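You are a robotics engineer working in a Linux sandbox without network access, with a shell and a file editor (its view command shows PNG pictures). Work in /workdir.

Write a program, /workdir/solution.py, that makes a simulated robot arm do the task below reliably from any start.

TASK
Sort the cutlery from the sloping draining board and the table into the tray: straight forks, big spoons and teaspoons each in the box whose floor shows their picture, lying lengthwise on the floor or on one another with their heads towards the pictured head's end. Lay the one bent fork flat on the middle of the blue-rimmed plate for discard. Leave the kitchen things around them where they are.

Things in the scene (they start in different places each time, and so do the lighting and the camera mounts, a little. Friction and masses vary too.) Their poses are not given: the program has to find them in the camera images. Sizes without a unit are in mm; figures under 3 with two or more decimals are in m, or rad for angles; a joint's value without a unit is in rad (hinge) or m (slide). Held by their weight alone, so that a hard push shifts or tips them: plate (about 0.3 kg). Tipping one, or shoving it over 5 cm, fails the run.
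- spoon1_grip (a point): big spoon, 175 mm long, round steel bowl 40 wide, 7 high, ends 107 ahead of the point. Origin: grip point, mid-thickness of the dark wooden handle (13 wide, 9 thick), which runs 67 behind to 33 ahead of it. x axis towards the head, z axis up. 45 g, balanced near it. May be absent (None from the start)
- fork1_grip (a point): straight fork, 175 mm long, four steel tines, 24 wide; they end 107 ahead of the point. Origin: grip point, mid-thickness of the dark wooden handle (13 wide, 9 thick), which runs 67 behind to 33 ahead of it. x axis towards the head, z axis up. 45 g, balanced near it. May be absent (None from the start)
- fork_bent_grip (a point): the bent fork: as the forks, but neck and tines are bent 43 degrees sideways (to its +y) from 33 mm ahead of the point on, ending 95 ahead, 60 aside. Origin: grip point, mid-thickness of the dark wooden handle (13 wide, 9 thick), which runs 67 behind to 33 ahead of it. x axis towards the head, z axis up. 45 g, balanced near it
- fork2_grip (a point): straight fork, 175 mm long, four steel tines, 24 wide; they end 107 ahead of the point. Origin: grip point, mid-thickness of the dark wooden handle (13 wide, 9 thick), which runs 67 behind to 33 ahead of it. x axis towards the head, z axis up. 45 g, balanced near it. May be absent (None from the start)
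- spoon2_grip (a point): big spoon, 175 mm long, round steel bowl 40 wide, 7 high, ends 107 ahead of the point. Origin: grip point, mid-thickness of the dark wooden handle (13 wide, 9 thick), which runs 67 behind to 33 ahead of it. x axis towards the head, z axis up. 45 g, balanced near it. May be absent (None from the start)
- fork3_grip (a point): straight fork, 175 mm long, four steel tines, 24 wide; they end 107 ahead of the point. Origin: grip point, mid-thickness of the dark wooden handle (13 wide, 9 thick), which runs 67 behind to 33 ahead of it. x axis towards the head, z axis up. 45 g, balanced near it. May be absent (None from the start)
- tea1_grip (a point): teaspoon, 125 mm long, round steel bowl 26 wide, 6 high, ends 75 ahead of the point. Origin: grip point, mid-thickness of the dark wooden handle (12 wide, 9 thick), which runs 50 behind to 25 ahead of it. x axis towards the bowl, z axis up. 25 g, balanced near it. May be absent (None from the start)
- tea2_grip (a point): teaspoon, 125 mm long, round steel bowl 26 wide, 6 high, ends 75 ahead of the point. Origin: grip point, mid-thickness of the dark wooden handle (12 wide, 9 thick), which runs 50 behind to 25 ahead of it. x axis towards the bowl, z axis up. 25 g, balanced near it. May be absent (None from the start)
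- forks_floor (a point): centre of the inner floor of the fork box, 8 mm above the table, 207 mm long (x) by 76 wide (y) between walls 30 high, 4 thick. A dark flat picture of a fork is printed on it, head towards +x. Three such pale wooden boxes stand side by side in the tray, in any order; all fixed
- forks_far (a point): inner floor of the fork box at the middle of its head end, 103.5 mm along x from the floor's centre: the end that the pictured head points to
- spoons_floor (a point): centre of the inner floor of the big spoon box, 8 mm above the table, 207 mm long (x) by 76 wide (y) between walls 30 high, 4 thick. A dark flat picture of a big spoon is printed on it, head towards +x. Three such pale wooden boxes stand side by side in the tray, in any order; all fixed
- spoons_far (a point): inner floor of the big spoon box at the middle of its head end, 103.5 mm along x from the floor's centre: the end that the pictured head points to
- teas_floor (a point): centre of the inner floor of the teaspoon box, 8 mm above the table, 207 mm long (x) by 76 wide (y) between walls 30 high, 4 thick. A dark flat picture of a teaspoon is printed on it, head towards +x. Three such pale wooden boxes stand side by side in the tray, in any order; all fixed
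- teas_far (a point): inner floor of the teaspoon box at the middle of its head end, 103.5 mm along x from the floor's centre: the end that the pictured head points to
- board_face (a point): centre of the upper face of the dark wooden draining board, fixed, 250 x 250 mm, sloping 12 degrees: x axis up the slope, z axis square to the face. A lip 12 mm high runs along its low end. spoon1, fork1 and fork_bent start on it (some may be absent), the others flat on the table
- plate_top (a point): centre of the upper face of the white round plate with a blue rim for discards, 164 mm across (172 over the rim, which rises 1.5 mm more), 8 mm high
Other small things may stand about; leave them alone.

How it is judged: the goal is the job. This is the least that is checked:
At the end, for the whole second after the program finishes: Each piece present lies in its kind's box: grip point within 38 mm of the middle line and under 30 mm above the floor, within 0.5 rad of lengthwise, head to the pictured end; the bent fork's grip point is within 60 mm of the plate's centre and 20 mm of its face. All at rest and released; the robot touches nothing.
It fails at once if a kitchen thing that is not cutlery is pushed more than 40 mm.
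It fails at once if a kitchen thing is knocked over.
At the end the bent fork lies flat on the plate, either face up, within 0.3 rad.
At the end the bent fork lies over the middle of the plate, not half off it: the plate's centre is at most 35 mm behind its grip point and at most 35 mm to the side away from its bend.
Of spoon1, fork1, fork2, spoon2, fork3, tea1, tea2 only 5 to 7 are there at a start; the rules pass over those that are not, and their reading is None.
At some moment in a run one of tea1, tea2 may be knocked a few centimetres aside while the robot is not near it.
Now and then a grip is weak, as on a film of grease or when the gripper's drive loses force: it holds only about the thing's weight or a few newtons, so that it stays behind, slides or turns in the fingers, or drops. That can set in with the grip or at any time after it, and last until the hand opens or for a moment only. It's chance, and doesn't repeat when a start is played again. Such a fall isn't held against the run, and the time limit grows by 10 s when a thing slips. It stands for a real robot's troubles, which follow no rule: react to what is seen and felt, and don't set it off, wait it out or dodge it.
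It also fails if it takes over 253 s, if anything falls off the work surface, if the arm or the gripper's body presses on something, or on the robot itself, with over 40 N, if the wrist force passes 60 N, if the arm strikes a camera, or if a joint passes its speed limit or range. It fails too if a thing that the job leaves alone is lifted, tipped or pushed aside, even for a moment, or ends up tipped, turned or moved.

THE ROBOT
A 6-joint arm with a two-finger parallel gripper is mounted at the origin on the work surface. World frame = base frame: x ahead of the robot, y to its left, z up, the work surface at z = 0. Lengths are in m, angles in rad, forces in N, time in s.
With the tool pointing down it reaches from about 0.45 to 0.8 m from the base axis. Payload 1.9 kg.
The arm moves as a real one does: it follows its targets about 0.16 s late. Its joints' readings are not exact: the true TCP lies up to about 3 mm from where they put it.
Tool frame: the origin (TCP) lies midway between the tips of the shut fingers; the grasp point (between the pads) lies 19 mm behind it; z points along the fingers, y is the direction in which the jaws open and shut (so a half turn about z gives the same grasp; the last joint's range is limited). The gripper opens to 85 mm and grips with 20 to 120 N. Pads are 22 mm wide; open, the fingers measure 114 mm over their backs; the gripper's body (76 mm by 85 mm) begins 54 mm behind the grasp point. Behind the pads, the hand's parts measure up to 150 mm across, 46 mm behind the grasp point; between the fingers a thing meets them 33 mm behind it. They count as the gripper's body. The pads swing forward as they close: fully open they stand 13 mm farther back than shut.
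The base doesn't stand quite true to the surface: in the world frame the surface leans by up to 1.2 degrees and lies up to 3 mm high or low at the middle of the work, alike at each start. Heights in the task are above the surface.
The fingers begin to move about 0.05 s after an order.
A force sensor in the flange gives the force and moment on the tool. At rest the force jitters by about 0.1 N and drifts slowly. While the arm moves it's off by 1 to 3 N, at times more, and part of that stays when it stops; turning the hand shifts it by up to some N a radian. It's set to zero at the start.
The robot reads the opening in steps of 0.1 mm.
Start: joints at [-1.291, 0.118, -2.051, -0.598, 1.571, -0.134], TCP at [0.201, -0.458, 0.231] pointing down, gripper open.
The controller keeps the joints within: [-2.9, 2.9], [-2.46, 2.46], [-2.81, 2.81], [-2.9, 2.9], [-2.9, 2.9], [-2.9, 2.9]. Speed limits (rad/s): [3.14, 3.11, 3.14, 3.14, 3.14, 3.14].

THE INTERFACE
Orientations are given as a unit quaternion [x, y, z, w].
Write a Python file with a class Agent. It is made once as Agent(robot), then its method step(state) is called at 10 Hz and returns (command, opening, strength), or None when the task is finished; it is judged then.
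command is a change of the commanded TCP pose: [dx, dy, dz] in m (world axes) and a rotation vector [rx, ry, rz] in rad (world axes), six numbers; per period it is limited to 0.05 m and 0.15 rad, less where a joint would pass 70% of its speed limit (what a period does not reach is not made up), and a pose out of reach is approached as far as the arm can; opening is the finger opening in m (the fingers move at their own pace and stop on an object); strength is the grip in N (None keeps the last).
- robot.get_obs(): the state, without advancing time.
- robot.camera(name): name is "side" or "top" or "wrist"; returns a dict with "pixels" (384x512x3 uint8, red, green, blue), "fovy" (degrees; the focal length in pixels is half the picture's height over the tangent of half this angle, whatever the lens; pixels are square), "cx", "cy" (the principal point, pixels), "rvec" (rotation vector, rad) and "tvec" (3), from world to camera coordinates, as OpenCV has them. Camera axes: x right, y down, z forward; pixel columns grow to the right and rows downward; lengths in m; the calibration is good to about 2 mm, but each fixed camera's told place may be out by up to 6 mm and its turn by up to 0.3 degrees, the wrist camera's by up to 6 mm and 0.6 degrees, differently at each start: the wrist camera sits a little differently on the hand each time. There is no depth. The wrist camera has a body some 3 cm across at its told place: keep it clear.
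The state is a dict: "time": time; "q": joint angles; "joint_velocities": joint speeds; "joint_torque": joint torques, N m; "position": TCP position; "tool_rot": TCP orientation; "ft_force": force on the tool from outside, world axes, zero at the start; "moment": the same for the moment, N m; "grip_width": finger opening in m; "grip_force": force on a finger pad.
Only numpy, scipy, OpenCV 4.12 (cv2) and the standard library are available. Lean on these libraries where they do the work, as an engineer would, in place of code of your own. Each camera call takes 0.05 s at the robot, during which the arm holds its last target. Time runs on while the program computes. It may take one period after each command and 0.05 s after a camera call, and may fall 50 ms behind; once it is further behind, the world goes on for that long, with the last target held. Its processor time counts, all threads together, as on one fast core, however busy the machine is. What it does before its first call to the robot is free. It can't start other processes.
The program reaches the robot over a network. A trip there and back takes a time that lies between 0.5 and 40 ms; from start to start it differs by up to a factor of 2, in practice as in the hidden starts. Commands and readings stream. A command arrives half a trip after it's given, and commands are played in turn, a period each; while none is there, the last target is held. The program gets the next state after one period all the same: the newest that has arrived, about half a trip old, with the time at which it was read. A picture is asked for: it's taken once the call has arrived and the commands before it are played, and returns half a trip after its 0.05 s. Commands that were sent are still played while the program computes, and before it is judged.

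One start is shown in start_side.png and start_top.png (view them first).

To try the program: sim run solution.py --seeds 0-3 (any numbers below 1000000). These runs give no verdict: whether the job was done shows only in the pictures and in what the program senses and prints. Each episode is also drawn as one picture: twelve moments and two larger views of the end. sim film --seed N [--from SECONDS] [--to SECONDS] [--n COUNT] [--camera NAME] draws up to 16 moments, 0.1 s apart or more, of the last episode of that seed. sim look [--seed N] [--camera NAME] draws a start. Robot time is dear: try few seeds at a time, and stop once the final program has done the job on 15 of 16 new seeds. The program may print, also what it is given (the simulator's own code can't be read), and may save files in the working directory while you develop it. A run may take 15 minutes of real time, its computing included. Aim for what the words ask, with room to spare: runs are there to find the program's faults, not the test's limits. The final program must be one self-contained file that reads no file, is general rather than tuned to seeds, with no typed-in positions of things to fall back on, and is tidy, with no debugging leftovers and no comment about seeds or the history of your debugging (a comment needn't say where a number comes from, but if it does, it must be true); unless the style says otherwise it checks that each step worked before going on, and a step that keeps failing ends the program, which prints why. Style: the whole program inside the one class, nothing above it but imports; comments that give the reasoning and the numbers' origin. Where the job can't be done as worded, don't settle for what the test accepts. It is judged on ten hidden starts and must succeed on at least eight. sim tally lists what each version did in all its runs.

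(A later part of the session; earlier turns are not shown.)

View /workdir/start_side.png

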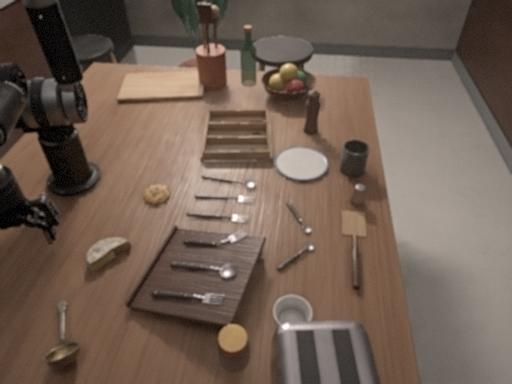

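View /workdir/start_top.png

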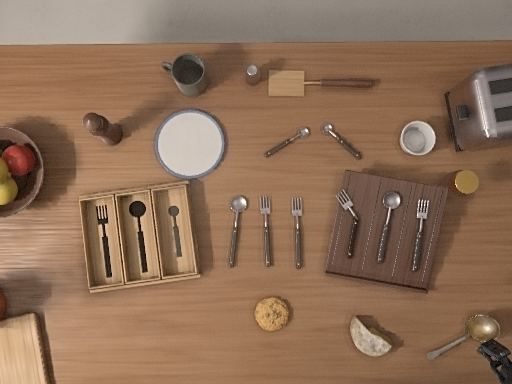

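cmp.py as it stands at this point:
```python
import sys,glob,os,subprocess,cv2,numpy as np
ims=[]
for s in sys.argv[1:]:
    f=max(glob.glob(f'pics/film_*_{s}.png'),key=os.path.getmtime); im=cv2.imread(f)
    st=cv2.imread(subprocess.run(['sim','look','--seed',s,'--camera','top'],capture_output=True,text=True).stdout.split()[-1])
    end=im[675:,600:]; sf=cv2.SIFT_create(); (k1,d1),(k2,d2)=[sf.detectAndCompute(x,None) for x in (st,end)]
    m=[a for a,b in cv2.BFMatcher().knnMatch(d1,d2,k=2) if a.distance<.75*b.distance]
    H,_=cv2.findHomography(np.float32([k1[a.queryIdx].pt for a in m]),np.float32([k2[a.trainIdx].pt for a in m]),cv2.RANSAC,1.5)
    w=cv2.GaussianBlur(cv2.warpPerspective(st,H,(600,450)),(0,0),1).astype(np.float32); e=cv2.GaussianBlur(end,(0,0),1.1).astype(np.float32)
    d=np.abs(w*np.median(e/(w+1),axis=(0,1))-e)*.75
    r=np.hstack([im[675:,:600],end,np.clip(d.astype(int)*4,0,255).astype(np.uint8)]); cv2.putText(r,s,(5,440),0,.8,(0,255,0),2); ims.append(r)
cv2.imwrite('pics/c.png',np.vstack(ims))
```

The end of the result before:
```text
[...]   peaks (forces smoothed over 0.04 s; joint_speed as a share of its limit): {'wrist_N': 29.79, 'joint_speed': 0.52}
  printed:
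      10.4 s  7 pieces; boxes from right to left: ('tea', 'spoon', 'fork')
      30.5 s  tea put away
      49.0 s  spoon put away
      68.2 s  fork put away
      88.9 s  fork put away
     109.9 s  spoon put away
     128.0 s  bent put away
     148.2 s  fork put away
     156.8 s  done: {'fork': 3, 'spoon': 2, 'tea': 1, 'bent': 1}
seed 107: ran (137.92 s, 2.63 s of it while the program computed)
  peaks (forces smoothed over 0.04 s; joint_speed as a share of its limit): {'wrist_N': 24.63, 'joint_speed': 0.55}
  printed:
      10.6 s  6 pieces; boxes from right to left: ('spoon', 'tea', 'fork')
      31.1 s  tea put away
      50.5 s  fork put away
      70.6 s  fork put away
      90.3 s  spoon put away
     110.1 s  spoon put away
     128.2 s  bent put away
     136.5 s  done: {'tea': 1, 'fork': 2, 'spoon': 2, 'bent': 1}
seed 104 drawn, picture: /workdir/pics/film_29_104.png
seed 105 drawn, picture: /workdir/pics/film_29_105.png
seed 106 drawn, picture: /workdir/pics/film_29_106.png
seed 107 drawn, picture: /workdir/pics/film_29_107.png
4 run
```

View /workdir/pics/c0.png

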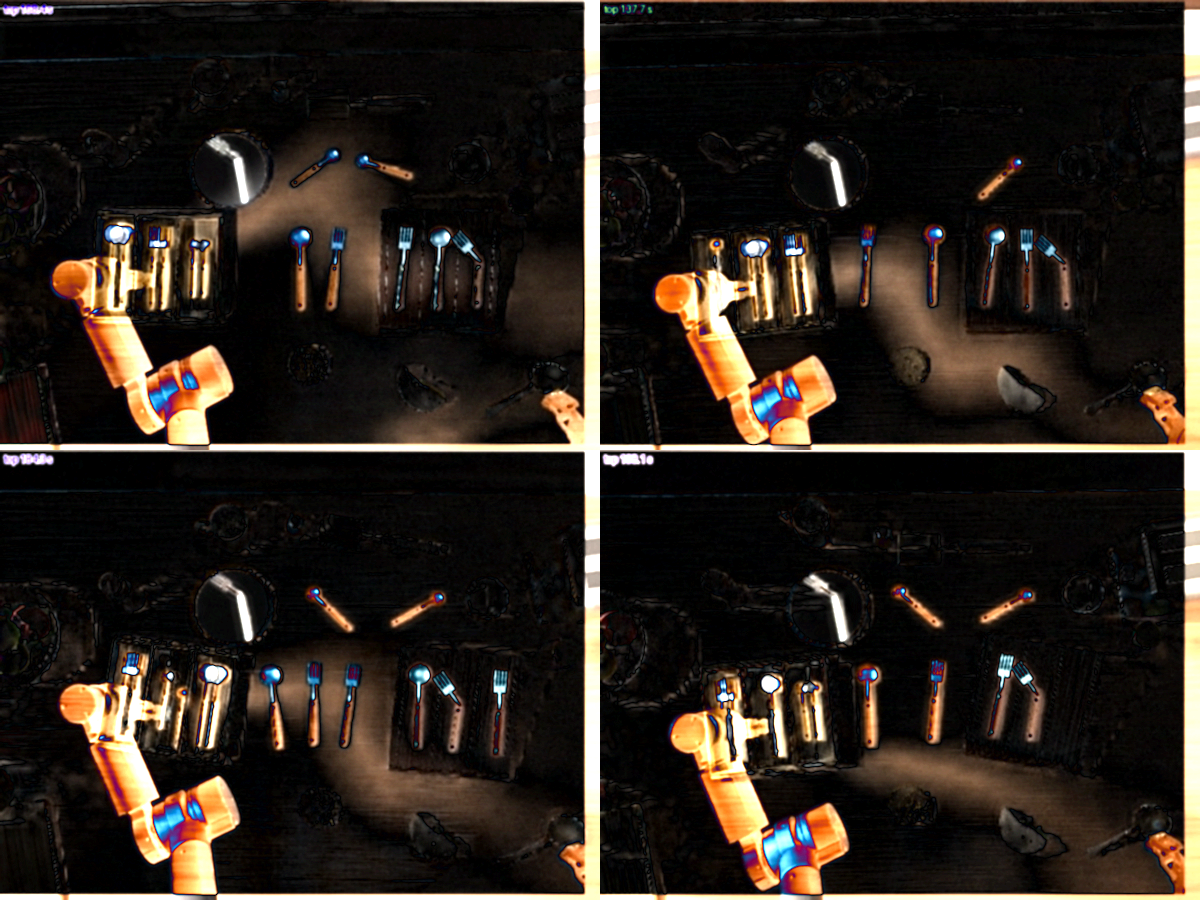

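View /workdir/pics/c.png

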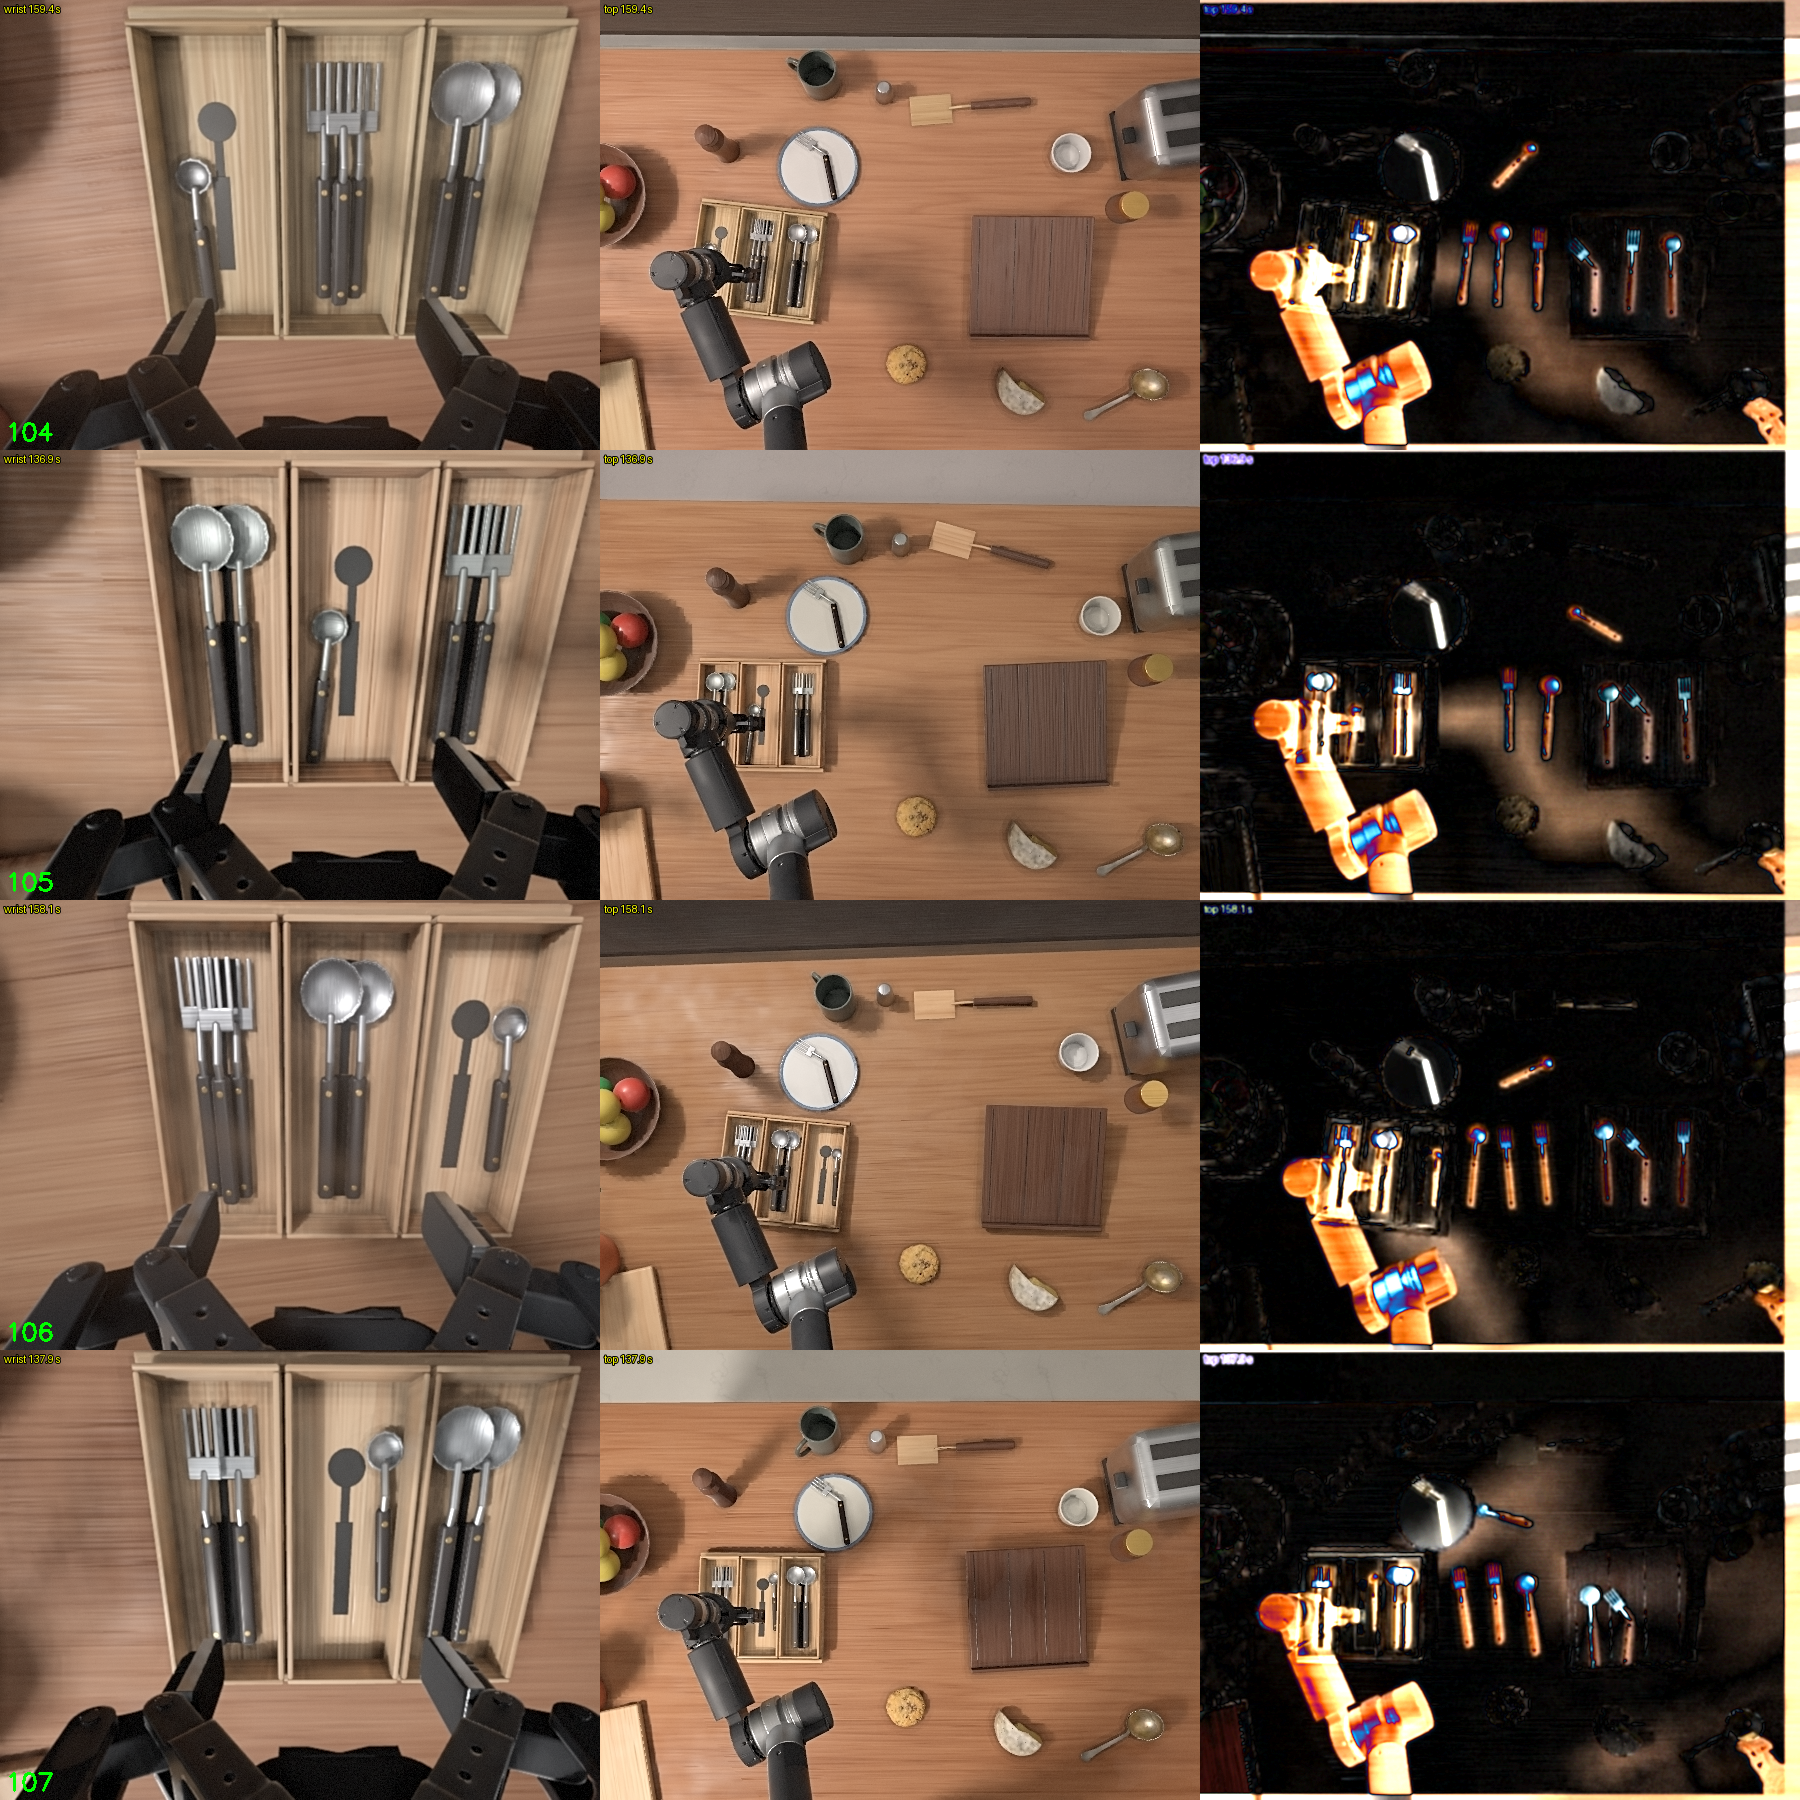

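```bash
cd /workdir; sim run solution.py --seeds 108-111 | grep -v "put away"; python3 cmp.py 108 109 110 111
```

View /workdir/pics/c.png

```text
seed 108: ran (139.99 s, 2.19 s of it while the program computed)
  peaks (forces smoothed over 0.04 s; joint_speed as a share of its limit): {'wrist_N': 25.53, 'joint_speed': 0.51}
  printed:
      10.5 s  6 pieces; boxes from right to left: ('fork', 'tea', 'spoon')
     138.6 s  done: {'tea': 2, 'spoon': 2, 'fork': 1, 'bent': 1}
seed 109: ran (142.07 s, 2.61 s of it while the program computed)
  peaks (forces smoothed over 0.04 s; joint_speed as a share of its limit): {'wrist_N': 24.31, 'joint_speed': 0.58}
  printed:
      10.7 s  6 pieces; boxes from right to left: ('tea', 'spoon', 'fork')
     140.7 s  done: {'fork': 1, 'spoon': 2, 'tea': 2, 'bent': 1}
seed 110: ran (160.87 s, 2.65 s of it while the program computed)
  peaks (forces smoothed over 0.04 s; joint_speed as a share of its limit): {'wrist_N': 20.32, 'joint_speed': 0.5}
  printed:
      10.3 s  7 pieces; boxes from right to left: ('spoon', 'fork', 'tea')
     159.5 s  done: {'spoon': 2, 'fork': 2, 'tea': 2, 'bent': 1}
seed 111: ran (182.48 s, 2.9 s of it while the program computed)
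  peaks (forces smoothed over 0.04 s; joint_speed as a share of its limit): {'wrist_N': 26.83, 'joint_speed': 0.59}
  printed:
      11.2 s  8 pieces; boxes from right to left: ('spoon', 'fork', 'tea')
      60.8 s  the fork slipped out of the fingers
     181.1 s  done: {'fork': 3, 'tea': 2, 'spoon': 2, 'bent': 1}
seed 108 drawn, picture: /workdir/pics/film_33_108.png
seed 109 drawn, picture: /workdir/pics/film_33_109.png
seed 110 drawn, picture: /workdir/pics/film_33_110.png
seed 111 drawn, picture: /workdir/pics/film_33_111.png
4 run
```

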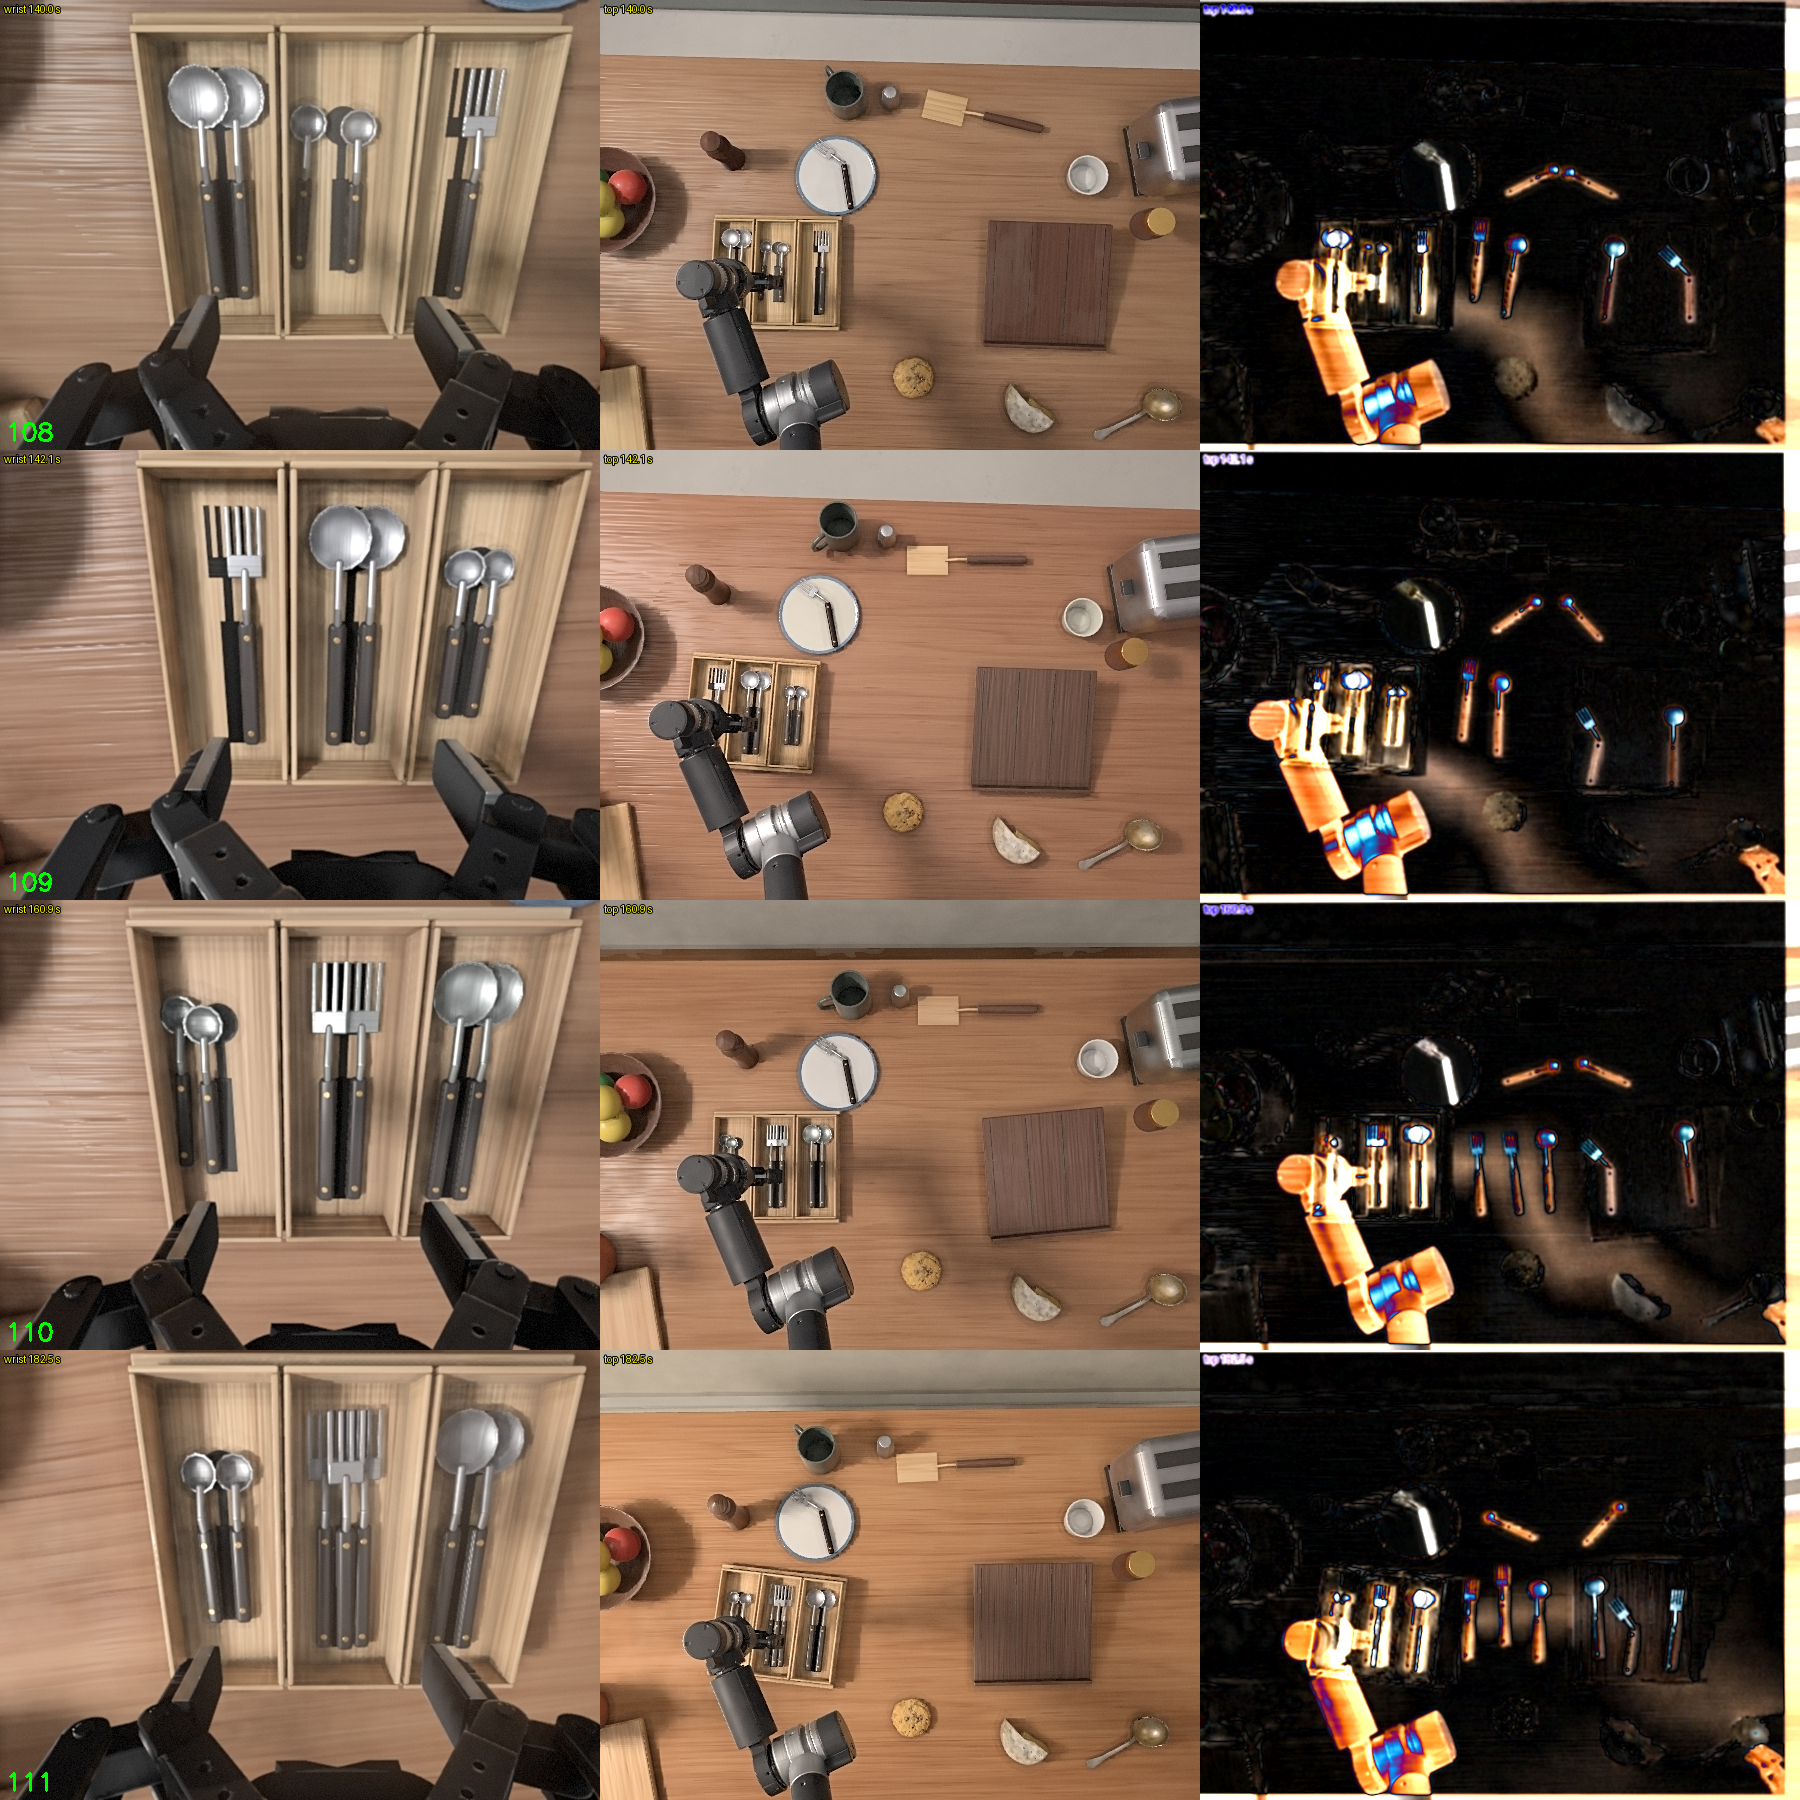

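```bash
cd /workdir; sim run solution.py --seeds 112-115 | grep -v "put away"; python3 cmp.py 112 113 114 115
```

```text
seed 112: ran (143.73 s, 2.77 s of it while the program computed)
  peaks (forces smoothed over 0.04 s; joint_speed as a share of its limit): {'wrist_N': 26.14, 'joint_speed': 0.47}
  printed:
      10.9 s  6 pieces; boxes from right to left: ('spoon', 'fork', 'tea')
     142.3 s  done: {'tea': 2, 'spoon': 2, 'fork': 1, 'bent': 1}
seed 113: ran (160.42 s, 2.49 s of it while the program computed)
  peaks (forces smoothed over 0.04 s; joint_speed as a share of its limit): {'wrist_N': 27.4, 'joint_speed': 0.55}
  printed:
      10.2 s  7 pieces; boxes from right to left: ('spoon', 'tea', 'fork')
     159.0 s  done: {'spoon': 2, 'tea': 2, 'fork': 2, 'bent': 1}
seed 114: ran (176.38 s, 2.23 s of it while the program computed)
  peaks (forces smoothed over 0.04 s; joint_speed as a share of its limit): {'wrist_N': 24.19, 'joint_speed': 0.5}
  printed:
      10.3 s  8 pieces; boxes from right to left: ('fork', 'tea', 'spoon')
     175.0 s  done: {'tea': 2, 'spoon': 2, 'fork': 3, 'bent': 1}
seed 115: ran (203.76 s, 2.29 s of it while the program computed)
  peaks (forces smoothed over 0.04 s; joint_speed as a share of its limit): {'wrist_N': 25.51, 'joint_speed': 0.6}
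  printed:
      10.7 s  8 pieces; boxes from right to left: ('fork', 'spoon', 'tea')
      44.7 s  no room for the fingers; dragged the tea aside
      54.6 s  no room for the fingers; dragged the tea aside
     202.3 s  done: {'tea': 2, 'spoon': 2, 'fork': 3, 'bent': 1}
seed 112 drawn, picture: /workdir/pics/film_37_112.png
seed 113 drawn, picture: /workdir/pics/film_37_113.png
seed 114 drawn, picture: /workdir/pics/film_37_114.png
seed 115 drawn, picture: /workdir/pics/film_37_115.png
4 run
```

View /workdir/pics/c.png

View /workdir/pics/film_37_115.png

```bash
cd /workdir; sim tally | tail -60; wc solution.py; head -30 solution.py
```

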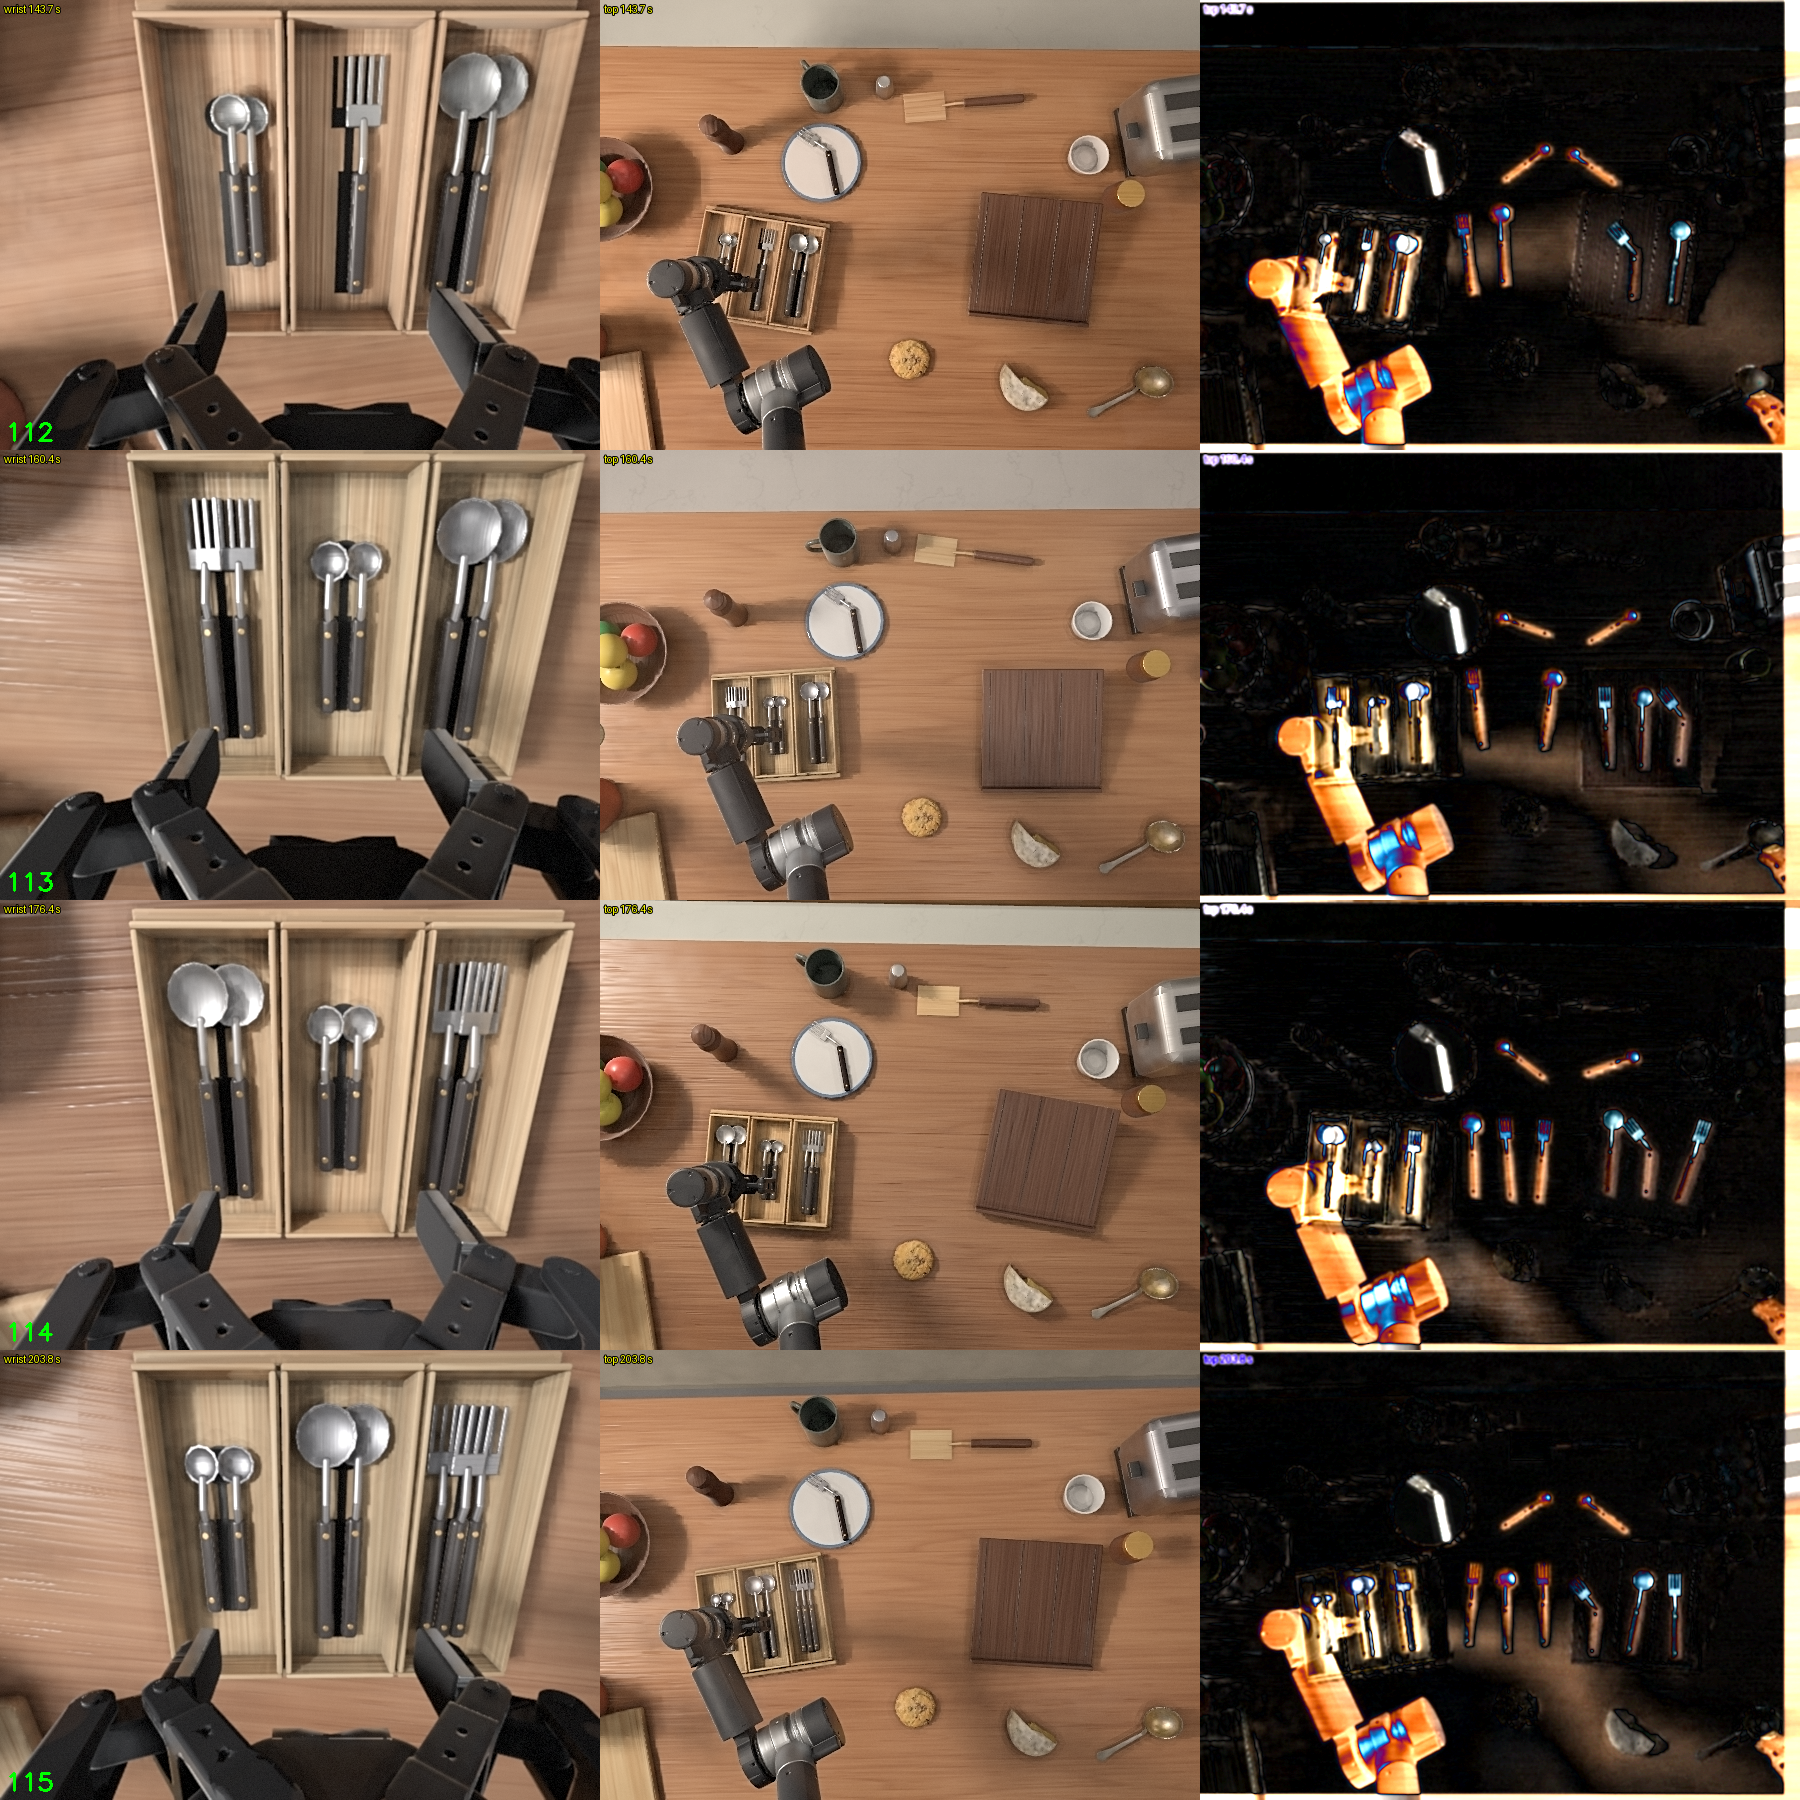

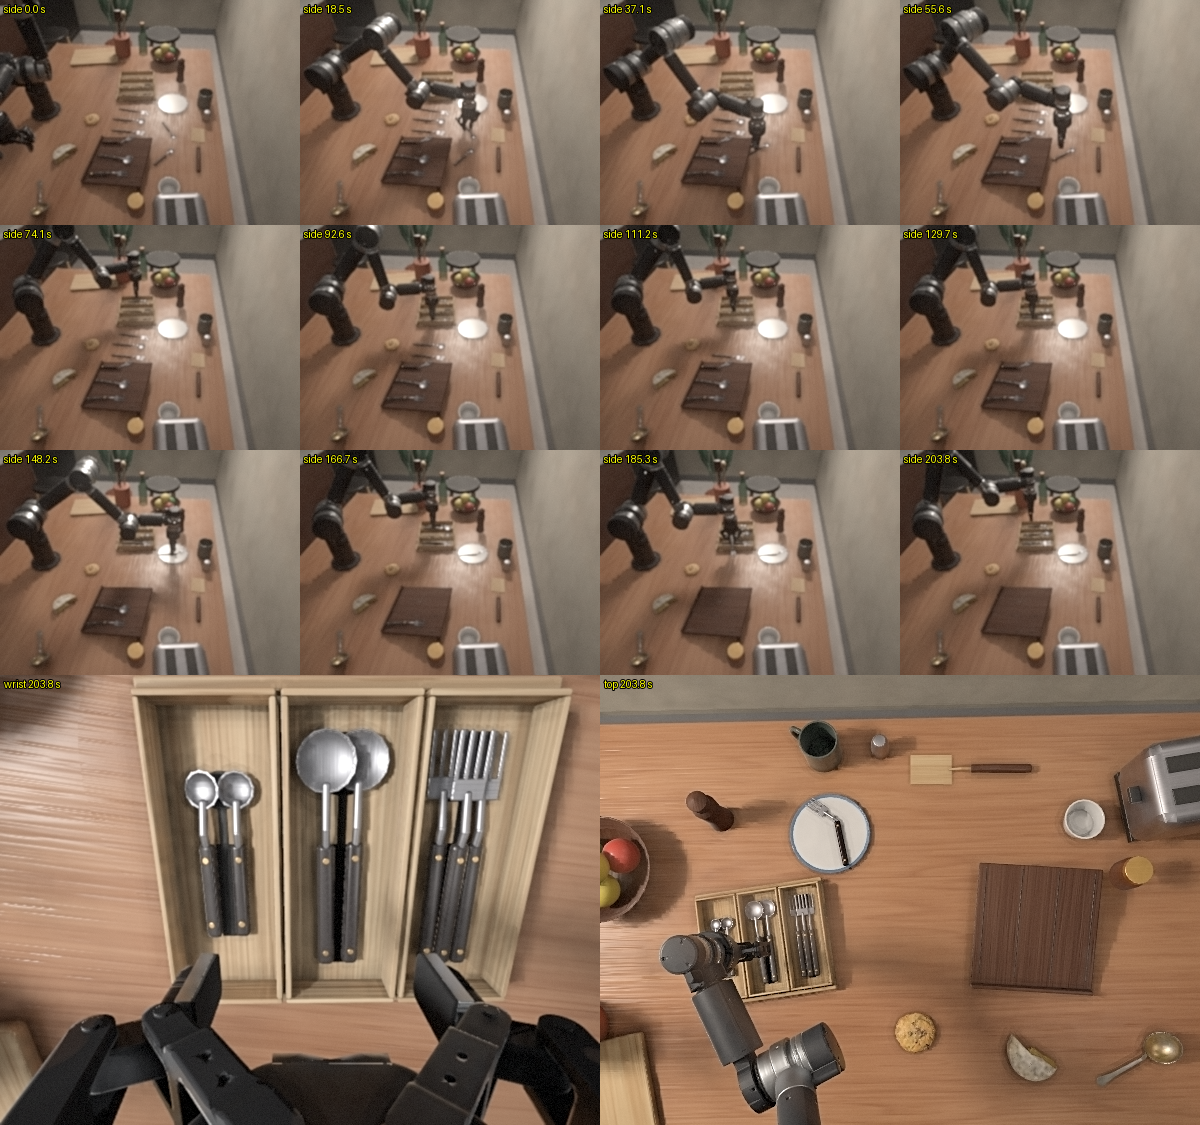

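```text
versions 1-4: 4 runs
version 5, dev.py: 1 runs, on seeds 0; peak wrist force 21 N, highest fall 0 mm, largest shift of a thing to be left alone 0 mm
version 6, dev.py: 1 runs, on seeds 1; peak wrist force 29 N, highest fall 60 mm, largest shift of a thing to be left alone 0 mm
version 7, dev.py: 1 runs, on seeds 2; peak wrist force 25 N, highest fall 0 mm, largest shift of a thing to be left alone 2 mm
version 8, dev.py: 1 runs, on seeds 2; peak wrist force 27 N, highest fall 51 mm, largest shift of a thing to be left alone 0 mm
version 9, dev.py: 1 runs, on seeds 3; peak wrist force 27 N, highest fall 13 mm, largest shift of a thing to be left alone 0 mm
version 10, dev.py: 1 runs, on seeds 4; peak wrist force 25 N, highest fall 21 mm, largest shift of a thing to be left alone 0 mm
version 11, dev.py: 4 runs, on seeds 5-8; peak wrist force 27 N, highest fall 1 mm, largest shift of a thing to be left alone 0 mm
version 12, dev.py: 1 runs, on seeds 9; peak wrist force 25 N, highest fall 23 mm, largest shift of a thing to be left alone 0 mm
version 13, dev.py: 2 runs, on seeds 11,23; peak wrist force 27 N, highest fall 1 mm, largest shift of a thing to be left alone 0 mm
version 14, dev.py: 3 runs, on seeds 23,44-45; peak wrist force 30 N, highest fall 1 mm, largest shift of a thing to be left alone 0 mm
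version 15, dev.py: 1 runs, on seeds 4; peak wrist force 27 N, highest fall 33 mm, largest shift of a thing to be left alone 0 mm
version 16, solution.py as it stands: 16 runs, on seeds 100-115; peak wrist force 30 N, highest fall 56 mm, largest shift of a thing to be left alone 0 mm
 1159  7219 63700 solution.py
import itertools
from collections import Counter, deque
from types import SimpleNamespace

import cv2
import numpy as np
from scipy.optimize import linear_sum_assignment, minimize
from scipy.spatial.transform import Rotation


class Agent:
    """Sorts the cutlery into the tray and lays the bent fork on the plate.

    The top camera finds everything roughly. What has to be exact is then measured with two
    wrist pictures taken a few centimetres apart, and the last millimetres down are felt.
    The plan is a generator that yields one hand goal per period: [x, y, z, yaw, tilt about
    world x, tilt about world y]. A thing's pose is `pos` and `rot` (its axes as columns).
    Lengths are in m, except in the shape drawings, which are in mm.
    """

    # From the task's description.
    PERIOD = 0.1
    TIME_LIMIT, TIME_PER_SLIP = 253.0, 10.0
    FULL_OPENING, PAD_HALF_WIDTH, FINGER_THICKNESS = 0.085, 0.011, 0.0145
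    HANDLE_HALF_WIDTH, HANDLE_HALF_THICKNESS = 0.0065, 0.0045
    BOX_HALF_LENGTH, BOX_HALF_WIDTH, WALL_HEIGHT, FLOOR_HEIGHT = 0.1035, 0.038, 0.030, 0.008
    BOARD_HALF_SIZE, BOARD_SLOPE, LIP_HEIGHT = 0.125, np.radians(12), 0.012
    PLATE_RADIUS = 0.086
    ENDS = {"fork": (-0.067, 0.107), "spoon": (-0.067, 0.107), "tea": (-0.050, 0.075)}
```

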